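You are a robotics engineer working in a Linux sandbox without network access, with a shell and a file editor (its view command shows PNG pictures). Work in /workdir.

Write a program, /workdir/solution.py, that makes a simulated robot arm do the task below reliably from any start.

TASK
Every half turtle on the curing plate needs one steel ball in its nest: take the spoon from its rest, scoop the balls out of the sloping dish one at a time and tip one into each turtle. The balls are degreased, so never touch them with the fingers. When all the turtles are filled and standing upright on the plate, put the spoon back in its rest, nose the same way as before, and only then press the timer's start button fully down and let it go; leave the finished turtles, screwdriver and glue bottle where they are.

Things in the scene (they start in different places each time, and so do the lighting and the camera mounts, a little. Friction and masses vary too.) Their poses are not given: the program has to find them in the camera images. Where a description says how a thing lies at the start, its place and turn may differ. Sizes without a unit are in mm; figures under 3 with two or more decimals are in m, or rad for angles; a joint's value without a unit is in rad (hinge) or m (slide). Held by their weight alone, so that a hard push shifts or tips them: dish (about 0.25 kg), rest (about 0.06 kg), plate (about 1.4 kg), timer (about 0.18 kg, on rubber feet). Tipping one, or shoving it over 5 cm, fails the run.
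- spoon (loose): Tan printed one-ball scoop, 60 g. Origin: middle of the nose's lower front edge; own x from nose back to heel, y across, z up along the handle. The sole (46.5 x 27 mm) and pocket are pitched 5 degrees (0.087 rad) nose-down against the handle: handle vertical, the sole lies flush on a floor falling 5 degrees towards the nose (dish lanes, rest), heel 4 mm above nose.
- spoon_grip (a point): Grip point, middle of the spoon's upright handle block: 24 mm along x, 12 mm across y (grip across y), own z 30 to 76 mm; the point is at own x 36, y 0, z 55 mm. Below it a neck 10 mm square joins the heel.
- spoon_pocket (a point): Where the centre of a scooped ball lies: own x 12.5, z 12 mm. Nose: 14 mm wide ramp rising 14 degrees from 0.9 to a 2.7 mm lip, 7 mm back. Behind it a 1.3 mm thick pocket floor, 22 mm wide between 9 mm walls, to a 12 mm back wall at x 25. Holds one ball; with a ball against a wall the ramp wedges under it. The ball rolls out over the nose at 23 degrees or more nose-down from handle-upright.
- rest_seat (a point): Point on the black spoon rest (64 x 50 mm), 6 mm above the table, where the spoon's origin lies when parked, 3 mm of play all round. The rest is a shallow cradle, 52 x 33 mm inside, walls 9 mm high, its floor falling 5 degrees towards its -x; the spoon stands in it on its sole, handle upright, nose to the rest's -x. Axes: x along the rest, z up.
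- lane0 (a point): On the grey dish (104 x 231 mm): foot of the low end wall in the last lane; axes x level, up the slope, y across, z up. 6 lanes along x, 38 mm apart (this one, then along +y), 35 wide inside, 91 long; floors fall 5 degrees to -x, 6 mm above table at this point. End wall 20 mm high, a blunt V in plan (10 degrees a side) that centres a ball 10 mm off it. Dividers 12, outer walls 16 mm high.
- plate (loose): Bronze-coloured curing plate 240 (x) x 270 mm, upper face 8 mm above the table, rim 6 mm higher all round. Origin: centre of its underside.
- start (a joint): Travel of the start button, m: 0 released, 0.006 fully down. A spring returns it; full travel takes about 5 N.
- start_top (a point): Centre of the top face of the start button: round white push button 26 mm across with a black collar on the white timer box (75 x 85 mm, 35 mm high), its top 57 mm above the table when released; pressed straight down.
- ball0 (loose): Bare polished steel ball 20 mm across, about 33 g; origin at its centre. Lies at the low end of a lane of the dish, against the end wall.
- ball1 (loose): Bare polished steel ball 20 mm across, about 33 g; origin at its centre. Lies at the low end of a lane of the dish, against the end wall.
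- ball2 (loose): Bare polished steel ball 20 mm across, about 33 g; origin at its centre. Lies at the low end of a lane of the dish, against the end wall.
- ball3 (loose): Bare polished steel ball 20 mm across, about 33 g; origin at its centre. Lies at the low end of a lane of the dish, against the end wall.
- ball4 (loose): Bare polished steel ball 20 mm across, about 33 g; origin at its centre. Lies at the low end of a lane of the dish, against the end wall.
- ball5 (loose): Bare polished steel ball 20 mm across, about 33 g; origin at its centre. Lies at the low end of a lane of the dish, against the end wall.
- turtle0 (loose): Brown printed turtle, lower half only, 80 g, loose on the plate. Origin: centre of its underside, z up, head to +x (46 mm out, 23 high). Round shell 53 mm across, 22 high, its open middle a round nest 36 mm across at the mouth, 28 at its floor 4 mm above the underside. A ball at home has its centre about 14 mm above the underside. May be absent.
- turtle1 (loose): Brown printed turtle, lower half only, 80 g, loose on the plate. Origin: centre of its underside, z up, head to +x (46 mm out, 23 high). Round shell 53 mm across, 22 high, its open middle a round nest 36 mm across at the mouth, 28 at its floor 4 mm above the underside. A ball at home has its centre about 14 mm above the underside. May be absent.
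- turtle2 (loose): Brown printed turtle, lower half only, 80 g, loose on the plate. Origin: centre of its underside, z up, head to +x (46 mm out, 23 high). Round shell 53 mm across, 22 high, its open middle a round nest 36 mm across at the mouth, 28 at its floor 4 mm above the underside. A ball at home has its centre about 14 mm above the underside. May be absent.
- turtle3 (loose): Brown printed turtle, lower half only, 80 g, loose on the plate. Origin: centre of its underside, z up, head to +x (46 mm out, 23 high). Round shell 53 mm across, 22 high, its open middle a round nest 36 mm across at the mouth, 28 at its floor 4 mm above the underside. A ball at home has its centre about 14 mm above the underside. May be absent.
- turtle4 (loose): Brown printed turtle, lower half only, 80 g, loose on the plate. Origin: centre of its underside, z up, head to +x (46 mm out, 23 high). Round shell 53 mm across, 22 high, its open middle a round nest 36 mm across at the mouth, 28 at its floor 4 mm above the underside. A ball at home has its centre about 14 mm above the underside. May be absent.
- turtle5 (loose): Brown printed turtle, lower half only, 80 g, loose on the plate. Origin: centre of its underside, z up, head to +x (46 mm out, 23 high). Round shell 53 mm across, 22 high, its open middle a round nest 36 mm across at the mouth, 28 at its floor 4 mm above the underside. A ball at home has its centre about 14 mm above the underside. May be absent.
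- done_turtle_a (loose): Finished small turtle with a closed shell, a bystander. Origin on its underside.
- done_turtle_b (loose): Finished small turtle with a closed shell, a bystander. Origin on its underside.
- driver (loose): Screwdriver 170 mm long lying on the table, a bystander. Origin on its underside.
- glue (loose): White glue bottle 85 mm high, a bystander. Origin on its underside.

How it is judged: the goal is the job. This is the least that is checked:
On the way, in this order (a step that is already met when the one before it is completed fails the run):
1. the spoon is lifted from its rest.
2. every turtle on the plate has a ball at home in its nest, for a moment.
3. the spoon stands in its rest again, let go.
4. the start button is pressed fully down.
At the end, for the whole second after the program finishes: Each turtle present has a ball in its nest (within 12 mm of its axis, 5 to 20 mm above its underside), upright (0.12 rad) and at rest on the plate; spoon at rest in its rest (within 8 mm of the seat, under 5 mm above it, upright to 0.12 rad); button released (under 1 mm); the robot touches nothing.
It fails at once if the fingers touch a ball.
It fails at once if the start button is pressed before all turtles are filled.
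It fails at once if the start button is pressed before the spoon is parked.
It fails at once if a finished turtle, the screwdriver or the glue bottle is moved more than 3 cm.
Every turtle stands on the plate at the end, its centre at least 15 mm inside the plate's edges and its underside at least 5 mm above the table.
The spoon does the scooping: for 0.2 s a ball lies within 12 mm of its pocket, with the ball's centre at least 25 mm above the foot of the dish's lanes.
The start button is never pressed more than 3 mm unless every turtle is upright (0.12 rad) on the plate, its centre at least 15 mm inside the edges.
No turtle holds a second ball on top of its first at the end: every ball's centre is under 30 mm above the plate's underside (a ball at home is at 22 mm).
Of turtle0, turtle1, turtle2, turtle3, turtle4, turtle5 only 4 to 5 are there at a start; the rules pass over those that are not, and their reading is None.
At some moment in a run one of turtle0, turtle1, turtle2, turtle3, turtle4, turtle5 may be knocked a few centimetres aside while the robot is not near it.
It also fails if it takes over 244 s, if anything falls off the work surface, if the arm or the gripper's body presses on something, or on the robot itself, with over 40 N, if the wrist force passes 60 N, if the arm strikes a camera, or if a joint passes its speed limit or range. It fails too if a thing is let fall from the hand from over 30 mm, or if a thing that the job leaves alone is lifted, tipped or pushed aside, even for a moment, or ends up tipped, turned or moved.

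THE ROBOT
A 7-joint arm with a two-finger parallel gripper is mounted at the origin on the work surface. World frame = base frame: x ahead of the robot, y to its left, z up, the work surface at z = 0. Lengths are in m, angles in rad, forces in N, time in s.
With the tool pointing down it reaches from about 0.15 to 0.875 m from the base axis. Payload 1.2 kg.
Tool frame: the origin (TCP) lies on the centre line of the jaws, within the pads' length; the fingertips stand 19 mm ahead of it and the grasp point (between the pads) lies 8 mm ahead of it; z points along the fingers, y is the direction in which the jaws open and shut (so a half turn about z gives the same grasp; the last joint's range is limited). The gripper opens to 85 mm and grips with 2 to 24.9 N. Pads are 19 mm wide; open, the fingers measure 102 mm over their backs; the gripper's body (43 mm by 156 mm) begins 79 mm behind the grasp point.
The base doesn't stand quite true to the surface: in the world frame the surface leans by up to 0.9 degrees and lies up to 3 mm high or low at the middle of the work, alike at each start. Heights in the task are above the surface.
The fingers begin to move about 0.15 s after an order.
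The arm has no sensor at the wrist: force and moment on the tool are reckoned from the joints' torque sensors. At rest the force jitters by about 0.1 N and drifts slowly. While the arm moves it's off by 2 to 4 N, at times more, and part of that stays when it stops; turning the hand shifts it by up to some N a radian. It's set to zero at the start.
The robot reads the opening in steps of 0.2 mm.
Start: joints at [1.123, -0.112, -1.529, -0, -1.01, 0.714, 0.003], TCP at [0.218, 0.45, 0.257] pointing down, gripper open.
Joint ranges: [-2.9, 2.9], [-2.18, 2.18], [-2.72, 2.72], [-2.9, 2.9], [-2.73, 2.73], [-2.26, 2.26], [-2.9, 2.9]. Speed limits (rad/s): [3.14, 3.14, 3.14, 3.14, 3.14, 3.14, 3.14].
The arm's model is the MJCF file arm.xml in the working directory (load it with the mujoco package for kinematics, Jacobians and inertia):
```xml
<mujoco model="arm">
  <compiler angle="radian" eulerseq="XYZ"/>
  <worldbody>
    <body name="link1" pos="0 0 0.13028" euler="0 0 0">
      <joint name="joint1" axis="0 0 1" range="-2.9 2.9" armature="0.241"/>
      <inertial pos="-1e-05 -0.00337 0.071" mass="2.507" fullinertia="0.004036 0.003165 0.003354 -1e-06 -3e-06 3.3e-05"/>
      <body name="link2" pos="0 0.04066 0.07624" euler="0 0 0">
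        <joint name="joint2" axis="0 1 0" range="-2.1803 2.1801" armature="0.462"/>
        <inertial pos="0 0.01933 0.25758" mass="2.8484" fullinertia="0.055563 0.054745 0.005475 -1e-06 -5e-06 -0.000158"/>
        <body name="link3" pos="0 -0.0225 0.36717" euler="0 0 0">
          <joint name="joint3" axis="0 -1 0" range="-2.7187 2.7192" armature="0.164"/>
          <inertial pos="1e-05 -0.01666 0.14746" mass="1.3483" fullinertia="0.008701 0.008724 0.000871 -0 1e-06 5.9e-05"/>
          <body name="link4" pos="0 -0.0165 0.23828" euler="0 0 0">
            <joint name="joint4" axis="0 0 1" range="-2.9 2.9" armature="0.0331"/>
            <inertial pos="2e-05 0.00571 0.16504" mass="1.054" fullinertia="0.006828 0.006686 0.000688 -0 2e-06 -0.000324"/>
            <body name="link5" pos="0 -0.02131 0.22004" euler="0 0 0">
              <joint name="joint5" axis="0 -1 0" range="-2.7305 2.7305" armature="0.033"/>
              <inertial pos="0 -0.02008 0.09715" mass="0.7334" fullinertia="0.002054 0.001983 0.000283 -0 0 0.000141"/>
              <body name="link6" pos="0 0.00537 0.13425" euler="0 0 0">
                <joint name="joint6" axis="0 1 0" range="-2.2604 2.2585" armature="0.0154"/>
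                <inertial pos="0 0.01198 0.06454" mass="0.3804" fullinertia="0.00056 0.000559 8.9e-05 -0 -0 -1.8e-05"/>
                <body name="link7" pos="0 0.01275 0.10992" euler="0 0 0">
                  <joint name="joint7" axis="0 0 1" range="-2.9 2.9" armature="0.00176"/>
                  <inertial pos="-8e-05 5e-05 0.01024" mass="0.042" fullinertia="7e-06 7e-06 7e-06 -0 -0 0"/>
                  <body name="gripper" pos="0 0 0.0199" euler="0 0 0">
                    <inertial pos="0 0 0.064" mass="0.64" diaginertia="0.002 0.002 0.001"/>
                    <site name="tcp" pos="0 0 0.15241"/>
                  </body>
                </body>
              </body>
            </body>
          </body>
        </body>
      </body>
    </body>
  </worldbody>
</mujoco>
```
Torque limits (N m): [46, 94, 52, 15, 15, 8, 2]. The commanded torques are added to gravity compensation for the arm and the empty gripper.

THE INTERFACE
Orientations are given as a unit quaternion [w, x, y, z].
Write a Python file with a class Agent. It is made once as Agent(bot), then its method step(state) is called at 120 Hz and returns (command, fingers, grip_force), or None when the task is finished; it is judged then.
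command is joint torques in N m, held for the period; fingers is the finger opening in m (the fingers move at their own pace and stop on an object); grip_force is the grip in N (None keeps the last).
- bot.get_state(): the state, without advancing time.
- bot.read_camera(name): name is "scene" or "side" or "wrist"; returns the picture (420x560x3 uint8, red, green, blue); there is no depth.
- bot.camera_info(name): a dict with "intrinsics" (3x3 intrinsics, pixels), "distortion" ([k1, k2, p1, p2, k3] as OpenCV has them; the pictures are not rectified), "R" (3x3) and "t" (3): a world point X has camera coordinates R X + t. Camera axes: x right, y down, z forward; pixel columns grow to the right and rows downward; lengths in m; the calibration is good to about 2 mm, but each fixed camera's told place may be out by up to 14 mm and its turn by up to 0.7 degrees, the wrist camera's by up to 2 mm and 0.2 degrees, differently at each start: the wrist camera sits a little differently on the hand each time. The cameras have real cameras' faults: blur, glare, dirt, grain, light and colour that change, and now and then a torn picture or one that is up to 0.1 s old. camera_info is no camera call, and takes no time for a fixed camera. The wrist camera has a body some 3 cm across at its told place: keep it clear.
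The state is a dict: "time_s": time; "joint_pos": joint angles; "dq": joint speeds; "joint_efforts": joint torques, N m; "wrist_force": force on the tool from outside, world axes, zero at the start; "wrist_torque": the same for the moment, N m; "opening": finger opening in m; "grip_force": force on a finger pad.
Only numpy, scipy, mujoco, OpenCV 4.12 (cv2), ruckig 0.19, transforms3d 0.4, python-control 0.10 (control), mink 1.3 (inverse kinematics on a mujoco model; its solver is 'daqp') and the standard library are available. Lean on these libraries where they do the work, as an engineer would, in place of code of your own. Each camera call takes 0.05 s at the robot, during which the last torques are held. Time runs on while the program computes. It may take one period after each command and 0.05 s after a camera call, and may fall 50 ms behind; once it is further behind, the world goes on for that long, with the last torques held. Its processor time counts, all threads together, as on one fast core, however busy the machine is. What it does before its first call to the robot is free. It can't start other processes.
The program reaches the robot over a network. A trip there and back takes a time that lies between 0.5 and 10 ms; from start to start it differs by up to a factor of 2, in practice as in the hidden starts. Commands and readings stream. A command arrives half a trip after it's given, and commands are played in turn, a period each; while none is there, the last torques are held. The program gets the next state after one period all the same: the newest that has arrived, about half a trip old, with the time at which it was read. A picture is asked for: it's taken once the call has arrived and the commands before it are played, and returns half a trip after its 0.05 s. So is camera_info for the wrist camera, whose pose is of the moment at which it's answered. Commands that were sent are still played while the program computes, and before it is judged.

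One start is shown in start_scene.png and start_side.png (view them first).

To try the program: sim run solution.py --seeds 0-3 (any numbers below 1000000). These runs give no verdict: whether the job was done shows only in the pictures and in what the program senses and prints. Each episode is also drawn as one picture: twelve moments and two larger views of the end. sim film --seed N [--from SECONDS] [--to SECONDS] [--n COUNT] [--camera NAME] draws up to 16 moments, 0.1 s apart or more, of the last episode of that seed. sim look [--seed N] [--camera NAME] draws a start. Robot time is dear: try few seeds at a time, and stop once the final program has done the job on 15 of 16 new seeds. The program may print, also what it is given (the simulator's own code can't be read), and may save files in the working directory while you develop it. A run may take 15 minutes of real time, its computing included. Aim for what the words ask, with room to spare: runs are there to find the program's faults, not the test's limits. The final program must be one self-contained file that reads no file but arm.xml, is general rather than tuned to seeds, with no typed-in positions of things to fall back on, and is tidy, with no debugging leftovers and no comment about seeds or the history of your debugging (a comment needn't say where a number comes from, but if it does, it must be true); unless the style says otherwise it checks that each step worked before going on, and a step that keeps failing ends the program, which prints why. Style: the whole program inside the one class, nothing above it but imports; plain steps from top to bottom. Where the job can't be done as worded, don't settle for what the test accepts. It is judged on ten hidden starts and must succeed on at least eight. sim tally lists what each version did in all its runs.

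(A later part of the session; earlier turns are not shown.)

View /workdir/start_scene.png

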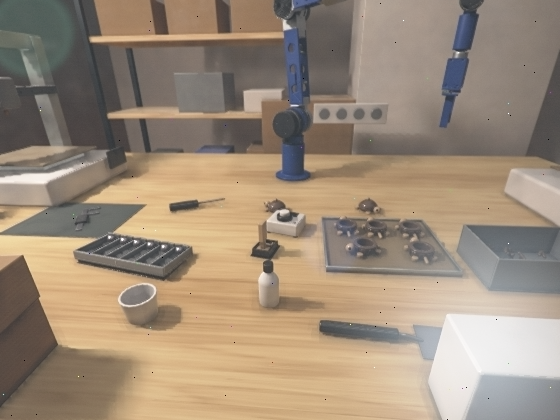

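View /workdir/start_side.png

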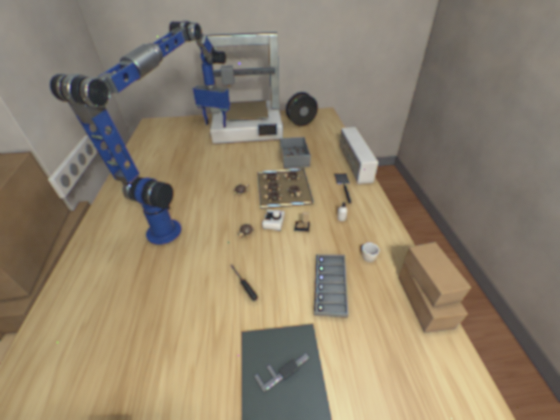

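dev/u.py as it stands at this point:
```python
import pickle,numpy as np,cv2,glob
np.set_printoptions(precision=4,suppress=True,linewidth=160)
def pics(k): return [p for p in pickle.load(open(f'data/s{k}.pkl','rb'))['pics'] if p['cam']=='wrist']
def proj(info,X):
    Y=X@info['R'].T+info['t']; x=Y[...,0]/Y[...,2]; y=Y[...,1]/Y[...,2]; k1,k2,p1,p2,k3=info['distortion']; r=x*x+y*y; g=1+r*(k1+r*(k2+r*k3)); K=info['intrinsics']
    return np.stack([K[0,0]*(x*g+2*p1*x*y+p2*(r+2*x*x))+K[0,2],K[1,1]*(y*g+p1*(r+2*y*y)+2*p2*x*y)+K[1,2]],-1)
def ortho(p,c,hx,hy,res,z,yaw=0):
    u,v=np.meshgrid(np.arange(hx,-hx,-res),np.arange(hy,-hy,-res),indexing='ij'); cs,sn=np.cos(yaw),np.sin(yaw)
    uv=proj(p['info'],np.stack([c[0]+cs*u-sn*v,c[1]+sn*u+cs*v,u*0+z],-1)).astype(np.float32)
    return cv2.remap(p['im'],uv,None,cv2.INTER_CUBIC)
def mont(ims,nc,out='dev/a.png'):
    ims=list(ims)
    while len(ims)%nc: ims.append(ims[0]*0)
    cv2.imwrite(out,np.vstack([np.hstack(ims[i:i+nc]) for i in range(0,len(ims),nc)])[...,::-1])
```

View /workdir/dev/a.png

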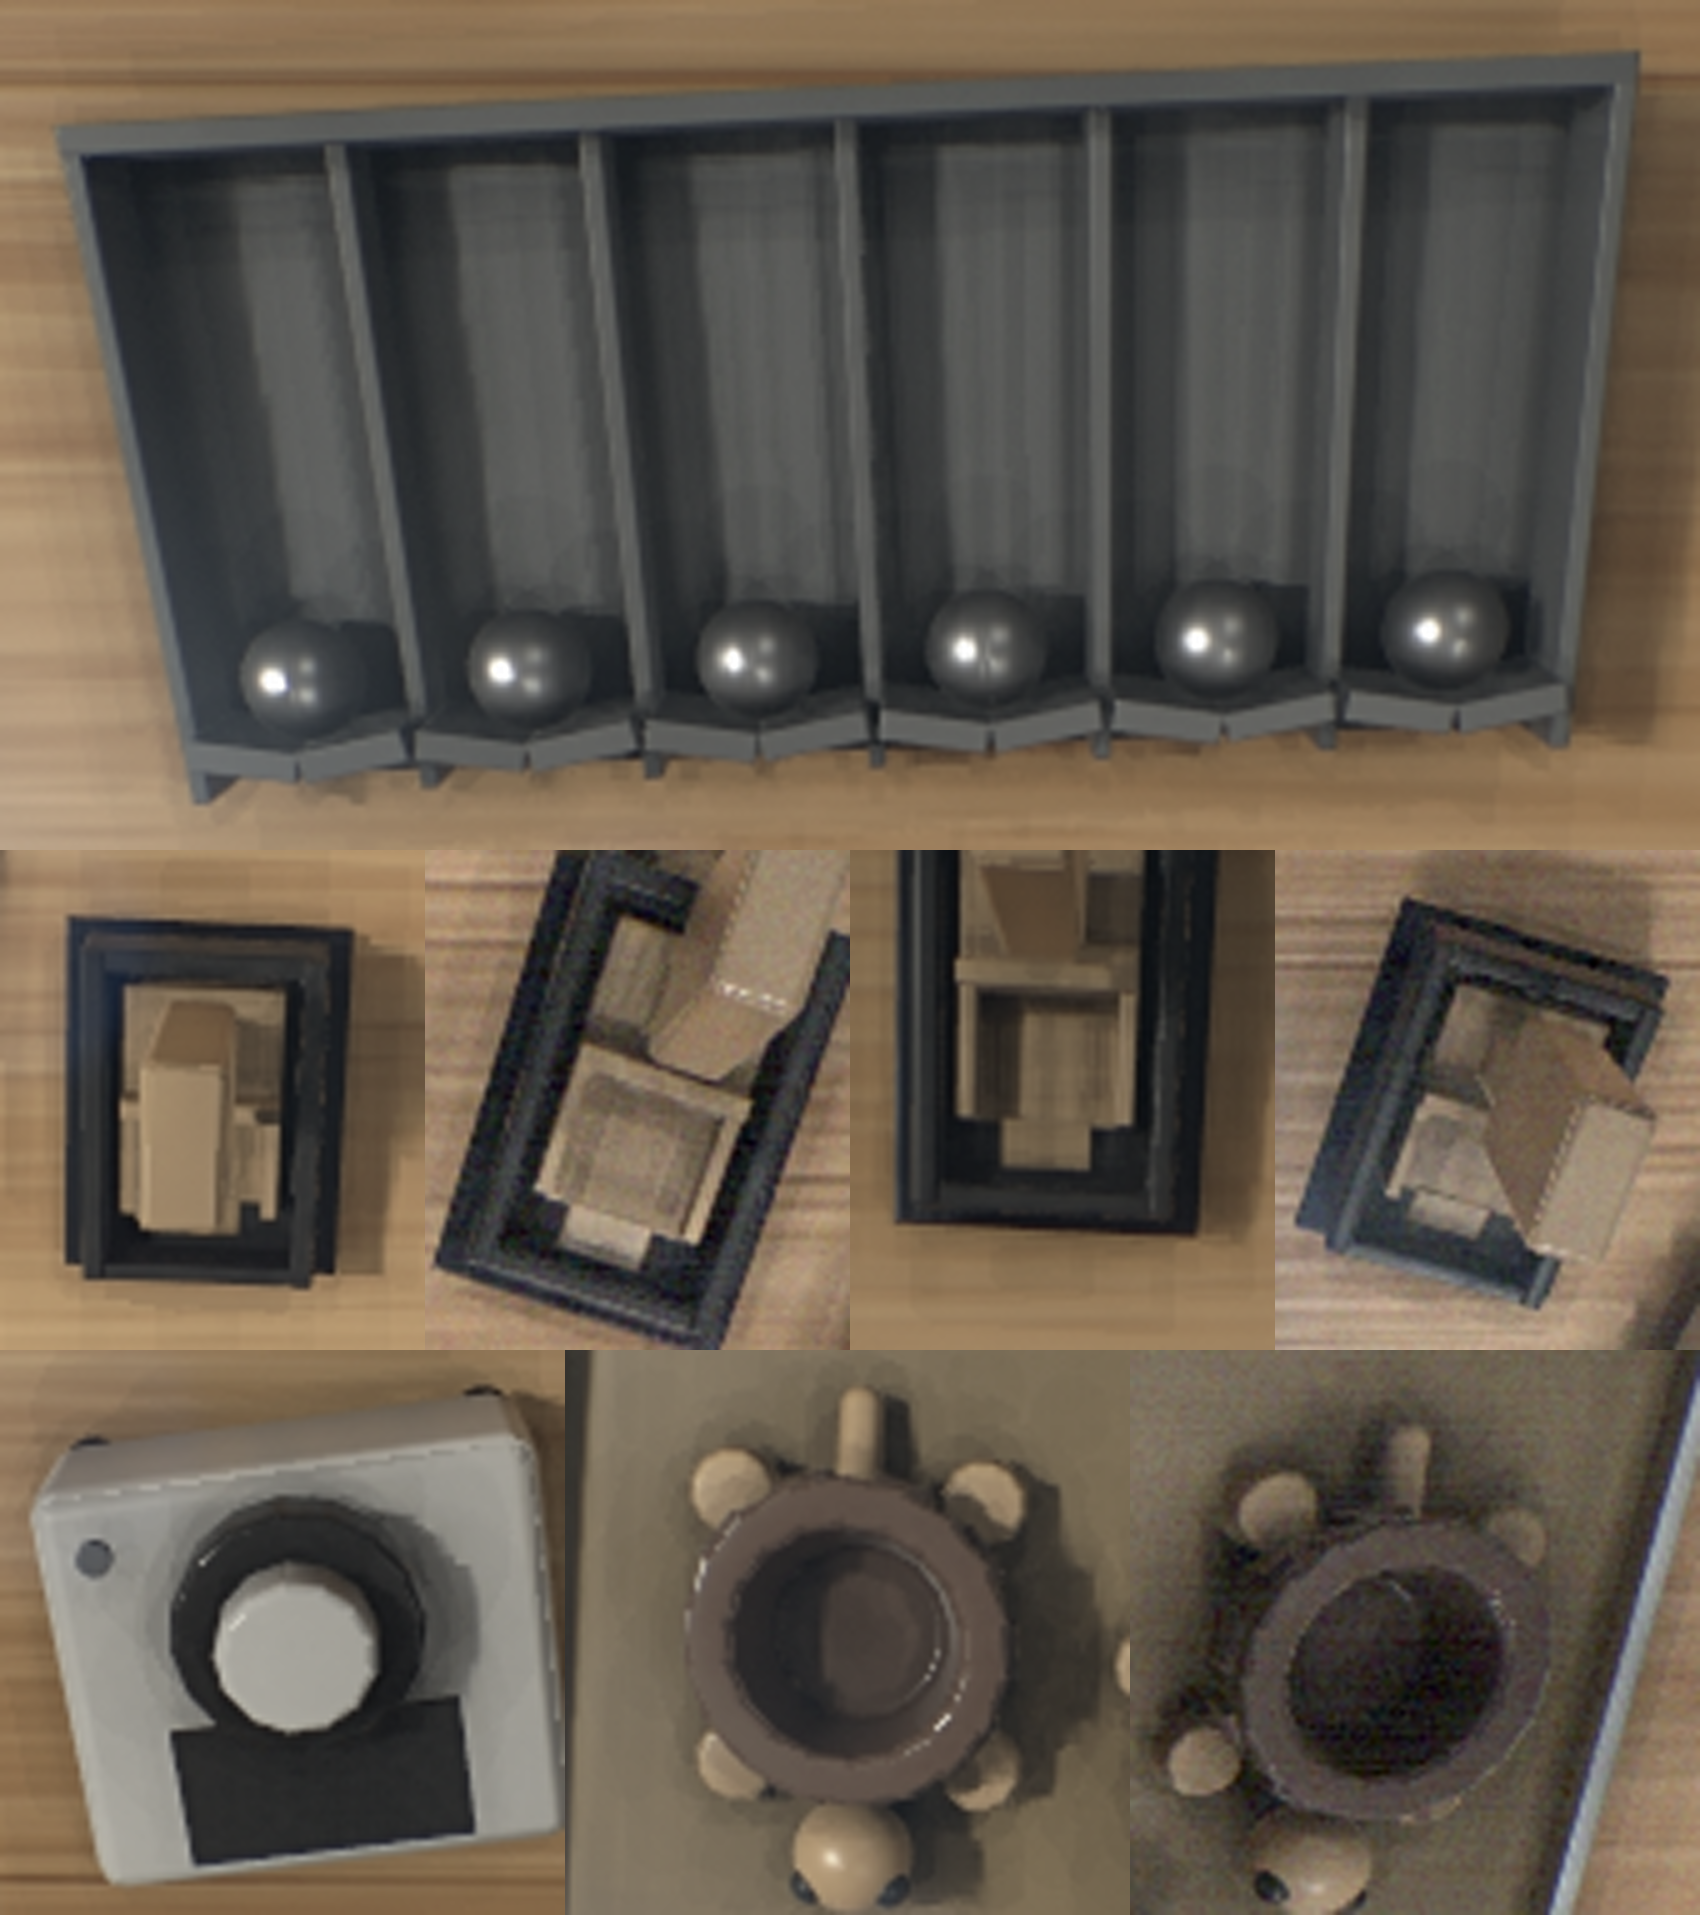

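```bash
cd /workdir; cat > dev/vis.py <<'E'
import cv2, numpy as np
from scipy.spatial.transform import Rotation
class V:
    SLOPE=np.tan(0.087)
    def make_view(self, frames, info):
        raw = np.median(frames, axis=0).astype(np.float32) if len(frames)>1 else frames[0].astype(np.float32)
        raw = cv2.GaussianBlur(raw, (0, 0), 0.6) + 1.5
        colour = (raw / np.percentile(raw[:260:4, ::4].reshape(-1, 3), 70, axis=0).astype(np.float32)) ** 0.6
        return dict(info, colour=colour, grey=colour.mean(axis=2), eye=-info["R"].T @ info["t"])
    def sample(self, view, image, points):
        cam = points @ view["R"].T + view["t"]
        x, y = cam[..., 0] / cam[..., 2], cam[..., 1] / cam[..., 2]
        k1, k2, p1, p2, k3 = view["distortion"]
        r2 = np.minimum(x * x + y * y, 1.2)
        radial = 1 + r2 * (k1 + r2 * (k2 + r2 * k3))
        (fx, _, cx), (_, fy, cy), _ = view["intrinsics"]
        u = fx * (x * radial + 2 * p1 * x * y + p2 * (r2 + 2 * x * x)) + cx
        v = fy * (y * radial + 2 * p2 * x * y + p1 * (r2 + 2 * y * y)) + cy
        return cv2.remap(image, u.astype(np.float32), v.astype(np.float32), cv2.INTER_LINEAR, borderMode=cv2.BORDER_REPLICATE)
    def plan_view(self, view, image, centre, half, cell):
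        x, y = np.meshgrid(*[np.arange(-round(h / cell), round(h / cell) + 1) * cell for h in half], indexing="ij")
        grid = np.stack([x, y, 0 * x], axis=-1) + centre
        return self.sample(view, image, grid), grid
    def match(self, plan, grid, template, yaws):
        best = (-1, None, None)
        h,w=template.shape
        for yaw in yaws:
            turn = cv2.getRotationMatrix2D(((plan.shape[1]-1)/2, (plan.shape[0]-1)/2), -np.degrees(yaw), 1)
            turned = cv2.warpAffine(plan, turn, plan.shape[::-1], borderValue=float(np.median(plan[::4,::4])))
            score = cv2.matchTemplate(turned, template, cv2.TM_CCOEFF_NORMED)
            _, top, _, (c, r) = cv2.minMaxLoc(score)
            c,r = cv2.invertAffineTransform(turn) @ [c+(w-1)/2, r+(h-1)/2, 1]
            if top > best[0]: best = (top, grid[0,0]+np.array([r,c,0])*(grid[1,0,0]-grid[0,0,0]), yaw)
        return best
    def paint(self, cell, size, background, shapes):
        x, y = np.meshgrid(*[np.arange(-round(s / 2 / cell), round(s / 2 / cell) + 1) * cell for s in size], indexing="ij")
        t=np.full(x.shape,background,np.float32)
        for f,v in shapes: t[f(x,y)]=v
        return cv2.GaussianBlur(t,(0,0),.7)
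E
cat > dev/t1.py <<'E'
from u import *; from vis import *; import time
v=V(); ims=[]
box=lambda a,b:(lambda x,y:(abs(x)<=a/2)&(abs(y)<=b/2)); disc=lambda d:(lambda x,y:np.hypot(x,y)<=d/2)
T=dict(dish=v.paint(2,(128,255),1,[(box(102,231),.2),(lambda x,y:box(102,231)(x,y)&(abs((y+19)%38-19)<2),.45)]),
 plate=v.paint(2,(264,294),0,[(box(240,270),1),(box(231,261),.25)]),
 rest=v.paint(2,(84,70),1,[(box(64,50),0),(box(44,26),.8)]),
 timer=v.paint(2,(60,60),1,[(disc(43),0),(disc(26),1.1)]))
for k in range(1,7):
    P=pics(k)[:3]; W=[v.make_view([p['im']],p['info']) for p in P]; res={}
    for name,z,yaws in [('dish',.02,np.radians(np.arange(-60,61,4))),('plate',.014,np.radians(np.arange(-24,25,1.5))),('rest',.01,np.radians(np.arange(-48,49,8))),('timer',.052,[0])]:
        rs=[];t0=time.time()
        for w in W:
            c=w['colour']; f={'dish':np.minimum(c[...,0],.9),'plate':np.clip((c[...,2]-c[...,0])/(w['grey']+.2),-.1,.4),'rest':np.minimum(c[...,0],.9),'timer':np.minimum(c[...,2],1.4)}[name]
            pl,g=v.plan_view(w,f,np.array([.56,w['eye'][1],z]),(.27,.30),.002)
            rs.append(v.match(pl,g,T[name],yaws))
        print(k,name,[(round(r[0],2),r[1][:2].round(3).tolist(),round(r[2],2)) for r in rs],round(time.time()-t0,2))
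E
export PYTHONPATH=dev:$PYTHONPATH; python dev/t1.py | sed 's/np.float64//g'
```

```text
1 dish [(0.72, [0.53, 0.185], (0.14)), (0.64, [0.533, 0.16], (0.14)), (0.49, [0.549, -0.28], (0.07))] 0.23
1 plate [(0.17, [0.599, 0.213], (0.16)), (0.13, [0.476, -0.14], (0.05)), (0.46, [0.48, -0.299], (0.0))] 0.23
1 rest [(0.63, [0.531, 0.278], (0.14)), (0.74, [0.47, -0.102], (-0.14)), (0.68, [0.468, -0.105], (0.0))] 0.11
1 timer [(0.51, [0.678, -0.003], 0), (0.58, [0.68, -0.006], 0), (0.43, [0.454, -0.361], 0)] 0.03
2 dish [(0.66, [0.534, 0.248], (0.56)), (0.62, [0.551, 0.214], (0.63)), (0.48, [0.588, -0.323], (0.0))] 0.24
2 plate [(0.1, [0.447, 0.227], (0.42)), (0.16, [0.563, -0.034], (-0.03)), (0.59, [0.512, -0.298], (-0.03))] 0.22
2 rest [(0.78, [0.625, 0.085], (-0.14)), (0.81, [0.625, 0.082], (-0.14)), (0.6, [0.533, -0.013], (-0.14))] 0.09
2 timer [(0.57, [0.616, 0.097], 0), (0.5, [0.55, -0.03], 0), (0.51, [0.548, -0.031], 0)] 0.02
3 dish [(0.56, [0.556, 0.202], (-0.14)), (0.56, [0.554, 0.183], (-0.14)), (0.79, [0.617, -0.223], (0.07))] 0.35
3 plate [(0.72, [0.622, 0.207], (-0.13)), (0.19, [0.616, 0.154], (-0.13)), (0.16, [0.547, -0.243], (0.03))] 0.23
3 rest [(0.75, [0.588, 0.025], (0.0)), (0.87, [0.588, 0.022], (0.0)), (0.73, [0.588, 0.019], (0.0))] 0.1
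3 timer [(0.48, [0.43, 0.017], 0), (0.58, [0.43, 0.014], 0), (0.48, [0.582, -0.003], 0)] 0.02
4 dish [(0.52, [0.516, 0.228], (-0.07)), (0.55, [0.511, 0.189], (-0.14)), (0.62, [0.645, -0.245], (0.07))] 0.21
4 plate [(0.78, [0.576, 0.209], (-0.1)), (0.45, [0.572, 0.16], (-0.1)), (0.2, [0.571, -0.27], (0.08))] 0.25
4 rest [(0.51, [0.528, 0.14], (0.84)), (0.76, [0.666, -0.066], (0.0)), (0.75, [0.665, -0.068], (-0.14))] 0.12
4 timer [(0.45, [0.654, -0.035], 0), (0.54, [0.654, -0.058], 0), (0.56, [0.652, -0.079], 0)] 0.04
5 dish [(0.64, [0.482, 0.217], (0.0)), (0.54, [0.482, 0.186], (-0.07)), (0.52, [0.555, -0.305], (-0.14))] 0.36
5 plate [(0.17, [0.544, 0.232], (-0.03)), (0.17, [0.506, -0.017], (-0.13)), (0.48, [0.484, -0.282], (-0.13))] 0.38
5 rest [(0.64, [0.502, 0.307], (0.0)), (0.79, [0.59, -0.082], (0.0)), (0.75, [0.59, -0.085], (0.0))] 0.16
5 timer [(0.45, [0.7, 0.101], 0), (0.43, [0.7, 0.098], 0), (0.5, [0.584, -0.099], 0)] 0.04
6 dish [(0.44, [0.602, 0.449], (0.98)), (0.46, [0.556, 0.15], (-0.14)), (0.54, [0.551, -0.329], (-0.28))] 0.32
6 plate [(0.63, [0.511, 0.168], (-0.05)), (0.42, [0.51, 0.163], (-0.05)), (0.13, [0.48, -0.295], (-0.24))] 0.29
6 rest [(0.79, [0.574, -0.033], (-0.28)), (0.87, [0.573, -0.035], (-0.28)), (0.79, [0.572, -0.038], (-0.28))] 0.1
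6 timer [(0.46, [0.57, -0.007], 0), (0.5, [0.512, -0.114], 0), (0.6, [0.51, -0.115], 0)] 0.02
```

```bash
cd /workdir; cat > dev/t2.py <<'E'
from u import *; from vis import *
v=V(); ims=[]
for k,i in ((1,1),(2,1),(3,1),(5,1),(6,2)):
    p=pics(k)[i]; w=v.make_view([p['im']],p['info']); c=w['colour']
    for f in (c[...,0]*.8,(c[...,2]-c[...,0])/(w['grey']+.2)*1.2+.2,(c[...,2]-c[...,0])*1.5+.2,(c[...,0]-c[...,1])/(w['grey']+.2)*3+.5):
        ims.append(np.repeat(np.clip(f*255,0,255).astype(np.uint8)[:330,:,None],3,2))
mont(ims,4)
E
export PYTHONPATH=dev:$PYTHONPATH; python dev/t2.py
```

View /workdir/dev/a.png

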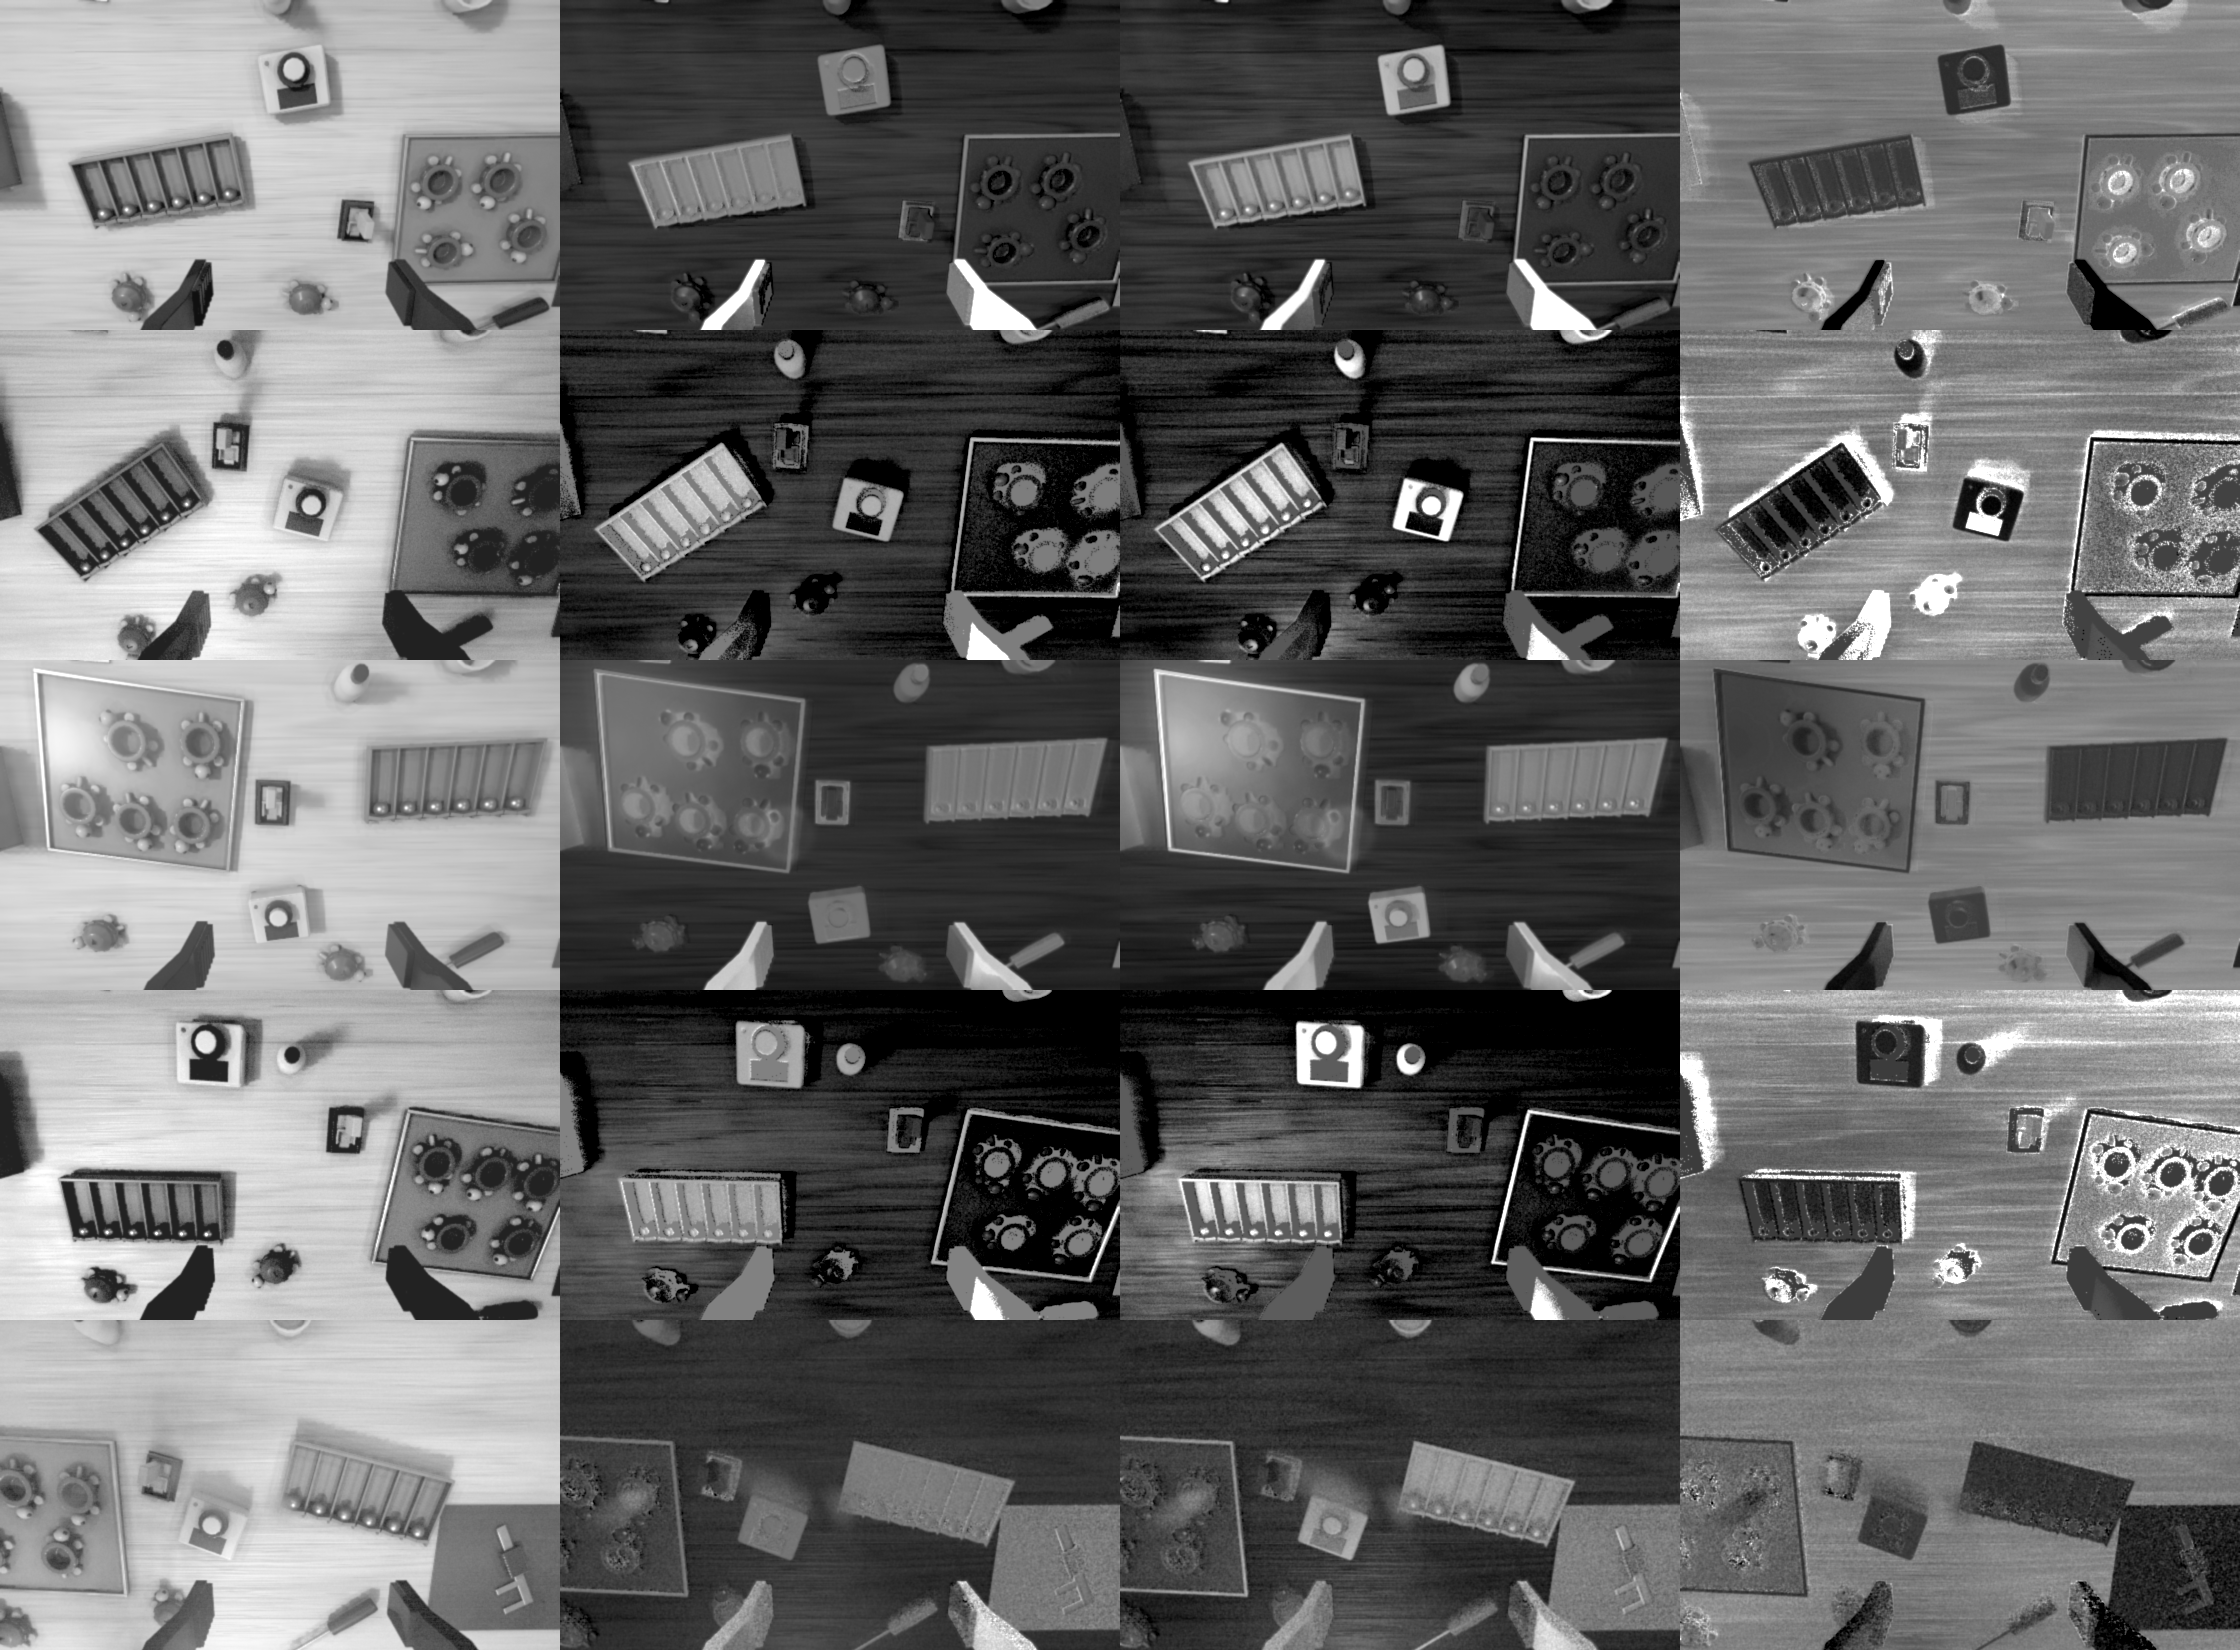

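```bash
cd /workdir; cat > dev/vis.py <<'E'
import cv2, numpy as np
from scipy.spatial.transform import Rotation
class V:
    SLOPE = np.tan(0.087)
    LIGHT, BLUE = 0, 1
    def make_view(self, frames, info):
        raw = np.median(frames, axis=0).astype(np.float32) if len(frames)>1 else frames[0].astype(np.float32)
        raw = cv2.GaussianBlur(raw, (0, 0), 0.6) + 1.5
        colour = (raw / np.percentile(raw[:260:4, ::4].reshape(-1, 3), 70, axis=0).astype(np.float32)) ** 0.6
        image = cv2.transform(colour, np.array([[0.45, 0.4, 0.15], [-2, 0, 2]], np.float32))
        return dict(info, image=image, colour=colour, eye=-info["R"].T @ info["t"])
    def sample(self, view, points):
        cam = points @ view["R"].T + view["t"]
        x, y = cam[..., 0] / cam[..., 2], cam[..., 1] / cam[..., 2]
        k1, k2, p1, p2, k3 = view["distortion"]
        r2 = np.minimum(x * x + y * y, 1.2)
        radial = 1 + r2 * (k1 + r2 * (k2 + r2 * k3))
        (fx, _, cx), (_, fy, cy), _ = view["intrinsics"]
        u = fx * (x * radial + 2 * p1 * x * y + p2 * (r2 + 2 * x * x)) + cx
        v = fy * (y * radial + 2 * p2 * x * y + p1 * (r2 + 2 * y * y)) + cy
        return cv2.remap(view["image"], u.astype(np.float32), v.astype(np.float32), cv2.INTER_LINEAR, borderMode=cv2.BORDER_REPLICATE)
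    def grid(self, size, cell):
        x, y = np.meshgrid(*[np.arange(-round(s / 2 / cell), round(s / 2 / cell) + 1) * cell for s in size], indexing="ij")
        return np.stack([x, y, 0 * x], axis=-1)
    def paint(self, size, patches):
        grid=self.grid(size,2)
        t=np.full(grid.shape[:2]+(2,),(1,0),np.float32)
        for (x,y),sz,v in patches:
            d=grid[...,:2]-(x,y)
            t[np.hypot(d[...,0],d[...,1])<=sz/2 if np.isscalar(sz) else (abs(d)<=np.array(sz)/2).all(axis=-1)]=v
        return cv2.GaussianBlur(t,(0,0),.7)
    def match(self, view, template, z, yaws):
        centre=np.array([view["eye"][0]-.07,view["eye"][1],z])
        plan=np.clip(self.sample(view,centre+self.grid((.56,.66),.002)),-.1,1.1)
        best = (-1, None, None)
        middle=(np.array(plan.shape[1::-1])-1)/2
        for yaw in yaws:
            turn = cv2.getRotationMatrix2D(middle, -np.degrees(yaw), 1)
            turned = cv2.warpAffine(plan, turn, plan.shape[1::-1], borderMode=cv2.BORDER_REPLICATE)
            _, top, _, corner = cv2.minMaxLoc(cv2.matchTemplate(turned, template, cv2.TM_CCOEFF_NORMED))
            y, x = (corner + (np.array(template.shape[1::-1])-1)/2 - middle)*.002
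            if top > best[0]: best = (top, centre+Rotation.from_euler('z',yaw).apply([x,y,0]), yaw)
        return best
    def edge(self, a, b, bright, channel=0, step=2.0):
        a,b=np.array(a,float),np.array(b,float); L=np.linalg.norm(b-a); t=(b-a)/L
        n=np.array(bright,float); n-=t*(n@t); n/=np.linalg.norm(n)
        P=np.linspace(a,b,max(2,int(L/step)+1))/1000
        return np.c_[P,np.tile(np.r_[t,n,channel],(len(P),1))]
    def ring(self, r, z, sign, channel=0):
        a=np.linspace(0,2*np.pi,48,endpoint=False); n=np.c_[np.cos(a),np.sin(a),0*a]
        return np.c_[(r*n+[0,0,z])/1000,np.cross([0,0,1],n),sign*n,0*a+channel]
    def fit(self, views, model, p, R, slack, reaches=(.005,.004,.003,.002,.0015,.0015)):
        state=np.zeros(6); rows=np.arange(len(model)); mid=model[:,:3].mean(0)
        for reach in reaches:
            arm=(model[:,:3]-mid)@R.T; c=p+R@mid; T=model[:,3:6]@R.T; N=model[:,6:9]@R.T
            s=np.arange(-reach-.0005,reach+.0006,.00025); A=[];b=[];w=[]
            for v in views:
                prof=sum(self.sample(v,(c+arm+k*T)[:,None]+s[:,None]*N[:,None]) for k in (-.0007,0,.0007))[rows,:,model[:,9].astype(int)]/3
                g=prof[:,2:]-prof[:,:-2]
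                k=(g[:,1:-1]*np.exp(-.5*(s[2:-2]/reach)**2)).argmax(1)+1
                l,m,r=g[rows,k-1],g[rows,k],g[rows,k+1]
                off=s[k+1]+.00025*np.clip(.5*(r-l)/np.maximum(2*m-l-r,1e-6),-1,1)
                n=np.cross(T,c+arm-v['eye']); n/=np.linalg.norm(n,axis=1)[:,None]
                A.append(np.c_[n,np.cross(arm,n)]); b.append(off*(n*N).sum(1)); w.append(np.clip(m/.03,0,1)**2*((m>=l)&(m>=r)))
            A,b,w=np.vstack(A),np.concatenate(b),np.concatenate(w); d=np.zeros(6); prior=(.002/np.array(slack))**2
            for scale in (1,.5,.25,.2):
                ww=w/(1+((b-A@d)/(scale*reach))**2)
                d=np.linalg.solve(A.T@(A*ww[:,None])+np.diag(prior),A.T@(ww*b)-prior*state)
            state+=d; R=Rotation.from_rotvec(d[3:]).as_matrix()@R; p=c+d[:3]-R@mid
        self.res=(b-A@d).reshape(len(views),-1); self.w=w.reshape(len(views),-1)
        return p,R,np.mean((w>.25)&(abs(b-A@d)<.0007))
    def dish_edges(self):
        E=[]; s=self.SLOPE; e=self.edge
        for k in range(5):
            for side in (-1,1):
                y=19+38*k+1.5*side; E.append(e((28,y,12+28*s),(86,y,12+86*s),(0,-side,0),0,4))
        for side in (-1,1):
            y=95+112.5*side; E.append(e((28,y,16+28*s),(86,y,16+86*s),(0,side,0),0,4))
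            y=95+115.5*side; E.append(e((8,y,16+8*s),(86,y,16+86*s),(0,-side,0),1,4))
        t=np.tan(np.radians(10))
        E.append(np.vstack([e((4*t,38*k+4*side,20),(15*t,38*k+15*side,20),(-1,0,0)) for k in range(6) for side in (-1,1)]))
        E.append(np.vstack([e((4*t-5,38*k+4*side,20),(15*t-5,38*k+15*side,20),(1,0,0),1) for k in range(6) for side in (-1,1)]))
        E.append(e((91,-14,24),(91,204,24),(1,0,0),0,4)); E.append(e((96,-14,24),(96,204,24),(-1,0,0),1,4))
        return E
    def plate_edges(self):
        E=[]
        for inset,sg in ((0,-1),(4,1)):
            for s in (-1,1):
                E.append(self.edge((s*(120-inset),-125,14),(s*(120-inset),125,14),(s*sg,0,0),1,5)); E.append(self.edge((-110,s*(135-inset),14),(110,s*(135-inset),14),(0,s*sg,0),1,5))
        return E
E
cat > dev/t1.py <<'E'
from u import *; from vis import *; import time
v=V(); ims=[]; O=(0,0)
T=dict(dish=v.paint((124,251),[(O,(102,231),(.55,.6))]+[((0,y),(100,3),(.75,.8)) for y in range(-114,115,38)]),
 plate=v.paint((260,290),[(O,(240,270),(1,.8)),(O,(231,261),(.7,.1))]),
 rest=v.paint((84,70),[(O,(64,50),(.3,.25)),(O,(44,26),(.85,0))]),
 timer=v.paint((110,105),[((-12,0),(75,85),(1.1,.8)),((-32,0),(26,48),(.35,.3)),(O,43,(.35,.3)),(O,26,(1.1,.8))]))
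eul=lambda R:np.degrees(Rotation.from_matrix(R).as_euler('ZYX')).round(2)
def lean(R): return np.degrees(R[:2,2]).round(2)
for k in range(1,7):
    P=pics(k); W=[v.make_view([p['im']],p['info']) for p in P]; res={}
    for name,z,yaws in [('dish',.02,np.radians(np.arange(-60,61,3))),('plate',.014,np.radians(np.arange(-24,25,1.5))),('rest',.01,np.radians(np.arange(-48,49,8))),('timer',.045,np.radians(np.arange(-48,49,8)))]:
        t0=time.time(); rs=[v.match(w,T[name],z,yaws) for w in W[:3]]
        print(k,name,[(round(r[0],2),r[1][:2].round(3).tolist(),round(r[2],2)) for r in rs],round(time.time()-t0,2))
        sc,c,yaw=max(rs,key=lambda r:r[0]); R=Rotation.from_euler('z',yaw).as_matrix(); vs=[W[0],W[6]] if c[1]>0 else [W[2],W[3]]
        if name in('dish','plate'):
            E=v.dish_edges() if name=='dish' else v.plate_edges(); p=c+R@([-.044,-.095,-.014] if name=='dish' else [0,0,-.014])
            t0=time.time(); p,R,sup=v.fit(vs,np.vstack(E),p,R,[.02,.02,.005,.015,.015,.2],(.006,.005,.004,.003,.002,.0015,.0015))
            ix=np.cumsum([0]+[len(e) for e in E]); print('   ',p,eul(R)[0],lean(R),round(sup,2),round(time.time()-t0,3))
            M=np.vstack(E); sg=np.sign(np.einsum('ij,ij->i',np.cross(M[:,3:6],[0,0,-1]),M[:,6:9]))
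            for j in range(2): print('     ',np.array([1e3*np.median((v.res[j]*sg)[a:b]) for a,b in zip(ix,ix[1:])]).round(1))
E
export PYTHONPATH=dev:$PYTHONPATH; python dev/t1.py | sed 's/np.float64//g'
```

```text
1 dish [(0.76, [0.533, 0.185], (0.16)), (0.69, [0.534, 0.189], (0.16)), (0.29, [0.553, -0.277], (0.0))] 1.37
    [0.504  0.0842 0.0058] 8.89 [-0.53 -0.14] 0.57 0.044
      [ 0.4 -0.4  0.4 -0.4  0.3 -0.4  0.4 -0.9  0.5 -0.8 -0.6  0.3  0.7 -0.6 -0.2 -0.1 -0.   0.4]
      [-0.2  0.1 -0.1  0.4 -0.4  0.2 -0.3  0.3 -0.1  0.1  0.1 -0.3  0.1  0.1 -0.1  0.   0.2  0.6]
1 plate [(0.1, [0.554, 0.411], (0.03)), (0.16, [0.479, -0.18], (0.03)), (0.51, [0.479, -0.299], (0.0))] 0.78
    [ 0.4791 -0.3004 -0.003 ] 0.38 [-0.31 -0.12] 0.51 0.039
      [-0.2 -0.2 -0.  -0.2 -0.2 -0.6 -0.4 -0.3]
      [-0.3 -0.8 -0.7 -0.3 -0.3 -0.  -0.  -0.4]
1 rest [(0.53, [0.8, 0.139], (0.0)), (0.72, [0.47, -0.103], (-0.14)), (0.67, [0.469, -0.105], (0.0))] 0.49
1 timer [(0.78, [0.681, 0.001], (0.14)), (0.88, [0.681, -0.006], (0.14)), (0.82, [0.68, -0.01], (0.14))] 0.52
2 dish [(0.56, [0.53, 0.244], (0.52)), (0.54, [0.539, 0.227], (0.52)), (0.3, [0.587, -0.32], (-0.05))] 1.04
    [0.5397 0.1383 0.0057] 30.74 [-0.31 -0.27] 0.58 0.05
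      [ 0.5 -0.9  0.5 -0.9  0.6 -0.9  0.6 -0.9  0.5 -0.8 -1.2  0.5  0.5 -0.7  0.1  0.2  0.   0.7]
      [-0.4 -0.  -0.3  0.3 -0.2  0.2 -0.1  0.1  0.1  0.3  0.3 -0.6  0.1  0.2  0.   0.1  0.1  0.7]
2 plate [(0.1, [0.638, 0.035], (-0.26)), (0.1, [0.637, 0.042], (-0.26)), (0.65, [0.511, -0.3], (-0.03))] 0.8
    [ 0.5116 -0.2993 -0.0022] -1.63 [-0.22 -0.41] 0.54 0.037
      [-0.2 -0.3  0.3 -0.  -0.  -0.4 -0.6 -0.1]
      [-0.1 -0.6 -0.5 -0.2 -0.3 -0.3  0.  -0.2]
2 rest [(0.73, [0.625, 0.084], (-0.14)), (0.73, [0.625, 0.081], (-0.14)), (0.69, [0.624, 0.078], (-0.14))] 0.51
2 timer [(0.76, [0.553, -0.022], (-0.28)), (0.82, [0.552, -0.029], (-0.28)), (0.73, [0.551, -0.033], (-0.28))] 0.51
3 dish [(0.46, [0.687, 0.172], (-0.16)), (0.63, [0.617, -0.193], (0.05)), (0.86, [0.618, -0.223], (0.05))] 1.01
    [ 0.5765 -0.3192  0.0049] 2.4 [-0.25 -0.11] 0.65 0.047
      [-0.6  0.4 -0.1  0.4 -0.7  0.2 -0.7  0.6 -0.6  0.6  0.4 -0.6 -0.6  0.6  0.1 -0.3 -0.1  0.6]
      [-0.  -0.1  0.1 -0.3 -0.1 -0.1  0.1 -0.2  0.1 -0.1 -0.1 -0.2  0.3 -0.  -0.5  0.4  0.4  0.3]
3 plate [(0.65, [0.622, 0.208], (-0.13)), (0.28, [0.618, 0.189], (-0.13)), (0.11, [0.641, -0.065], (-0.13))] 0.81
    [ 0.6214  0.208  -0.001 ] -7.66 [-0.29 -0.06] 0.48 0.038
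      [-0.2 -0.4 -0.3 -0.2 -0.1 -0.7 -0.2 -0.3]
      [-0.2 -1.1 -0.1 -0.3 -0.2 -0.1  0.2 -0.3]
3 rest [(0.71, [0.586, 0.025], (0.0)), (0.84, [0.588, 0.022], (0.0)), (0.67, [0.587, 0.019], (0.0))] 0.53
3 timer [(0.59, [0.436, 0.023], (0.14)), (0.78, [0.436, 0.016], (0.14)), (0.78, [0.437, 0.009], (0.14))] 0.5
4 dish [(0.33, [0.507, 0.196], (-0.1)), (0.44, [0.639, -0.19], (0.05)), (0.77, [0.641, -0.247], (0.05))] 1.02
    [ 0.602  -0.3435  0.0035] 3.9 [-0.05 -0.24] 0.55 0.046
      [-0.4  0.6 -0.3  0.4 -0.2  0.4 -0.1  0.4 -0.1  0.4  0.2 -0.4 -0.4  0.4  0.  -0.5 -0.1  0.6]
      [ 0.2 -0.1  0.1 -0.1  0.2  0.1  0.2  0.1  0.1 -0.  -0.1  0.   0.   0.  -0.8 -0.2  0.7  0.1]
4 plate [(0.7, [0.576, 0.208], (-0.1)), (0.45, [0.575, 0.191], (-0.1)), (0.1, [0.711, -0.258], (0.08))] 0.9
    [ 0.5774  0.2079 -0.002 ] -5.48 [-0.33 -0.03] 0.44 0.042
      [-0.4  0.  -0.1 -0.3  0.  -0.6 -0.8 -0.4]
      [-0.1 -0.6 -0.5 -0.  -0.6 -0.1 -0.  -0.9]
4 rest [(0.69, [0.666, -0.061], (0.0)), (0.7, [0.666, -0.066], (0.0)), (0.71, [0.666, -0.069], (-0.14))] 0.62
4 timer [(0.63, [0.474, -0.049], (0.0)), (0.75, [0.473, -0.063], (-0.14)), (0.69, [0.472, -0.068], (-0.14))] 0.62
5 dish [(0.57, [0.478, 0.218], (-0.05)), (0.4, [0.476, 0.196], (0.0)), (0.29, [0.554, -0.31], (-0.16))] 1.56
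    [0.4274 0.1229 0.0047] -1.45 [-0.62  0.03] 0.49 0.069
      [ 0.1 -0.4  0.3 -0.4 -0.1 -0.6  0.1 -0.4  0.4 -0.3 -0.4  0.4  0.1 -0.1  0.1  0.2  0.1  0.9]
      [-0.4 -0.  -0.3  0.3 -0.6 -0.7 -0.6  0.4 -0.4  0.6 -0.  -0.1 -0.5  0.4  0.1  0.3  0.2  0.7]
5 plate [(0.15, [0.542, 0.2], (-0.03)), (0.15, [0.498, -0.17], (-0.13)), (0.63, [0.483, -0.282], (-0.13))] 1.25
    [ 0.4823 -0.2824 -0.0032] -7.86 [-0.48 -0.27] 0.46 0.058
      [-0.2 -0.5  0.6  0.1  0.1 -0.7 -0.8 -0.4]
      [-0.1 -0.  -0.1 -0.7 -0.3 -1.   0.1 -0.1]
5 rest [(0.51, [0.591, -0.077], (-0.28)), (0.75, [0.59, -0.082], (0.0)), (0.66, [0.591, -0.085], (0.0))] 0.77
5 timer [(0.8, [0.7, 0.104], (-0.14)), (0.82, [0.7, 0.1], (0.0)), (0.49, [0.704, 0.102], (0.28))] 0.68
6 dish [(0.34, [0.594, 0.5], (0.63)), (0.32, [0.587, 0.182], (-0.05)), (0.71, [0.546, -0.327], (-0.26))] 1.33
    [ 0.4804 -0.4096  0.0047] -13.55 [-0.44 -0.04] 0.69 0.055
      [ 0.4 -0.7  0.3 -0.7  0.3 -0.4  0.4 -0.5  0.4 -0.3 -0.6  0.4  0.5 -0.4  0.1 -0.2 -0.1  0.7]
      [-0.2  0.1 -0.2  0.1 -0.1  0.2 -0.2  0.2 -0.   0.2 -0.   0.   0.3  0.1 -0.1  0.2  0.3  0.5]
6 plate [(0.57, [0.511, 0.166], (-0.05)), (0.53, [0.51, 0.166], (-0.05)), (0.13, [0.606, -0.046], (-0.34))] 1.15
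    [ 0.5107  0.1664 -0.0005] -2.85 [-0.29  0.14] 0.49 0.054
      [-0.5  0.1  0.1 -0.2 -0.2 -0.8 -0.8 -0. ]
      [-0.8 -0.7 -0.6  0.  -0.2 -0.  -0.1 -0.6]
6 rest [(0.73, [0.575, -0.033], (-0.28)), (0.82, [0.573, -0.034], (-0.28)), (0.69, [0.573, -0.037], (-0.28))] 0.74
6 timer [(0.59, [0.644, 0.455], (0.0)), (0.77, [0.516, -0.113], (-0.42)), (0.73, [0.517, -0.118], (-0.42))] 0.69
```

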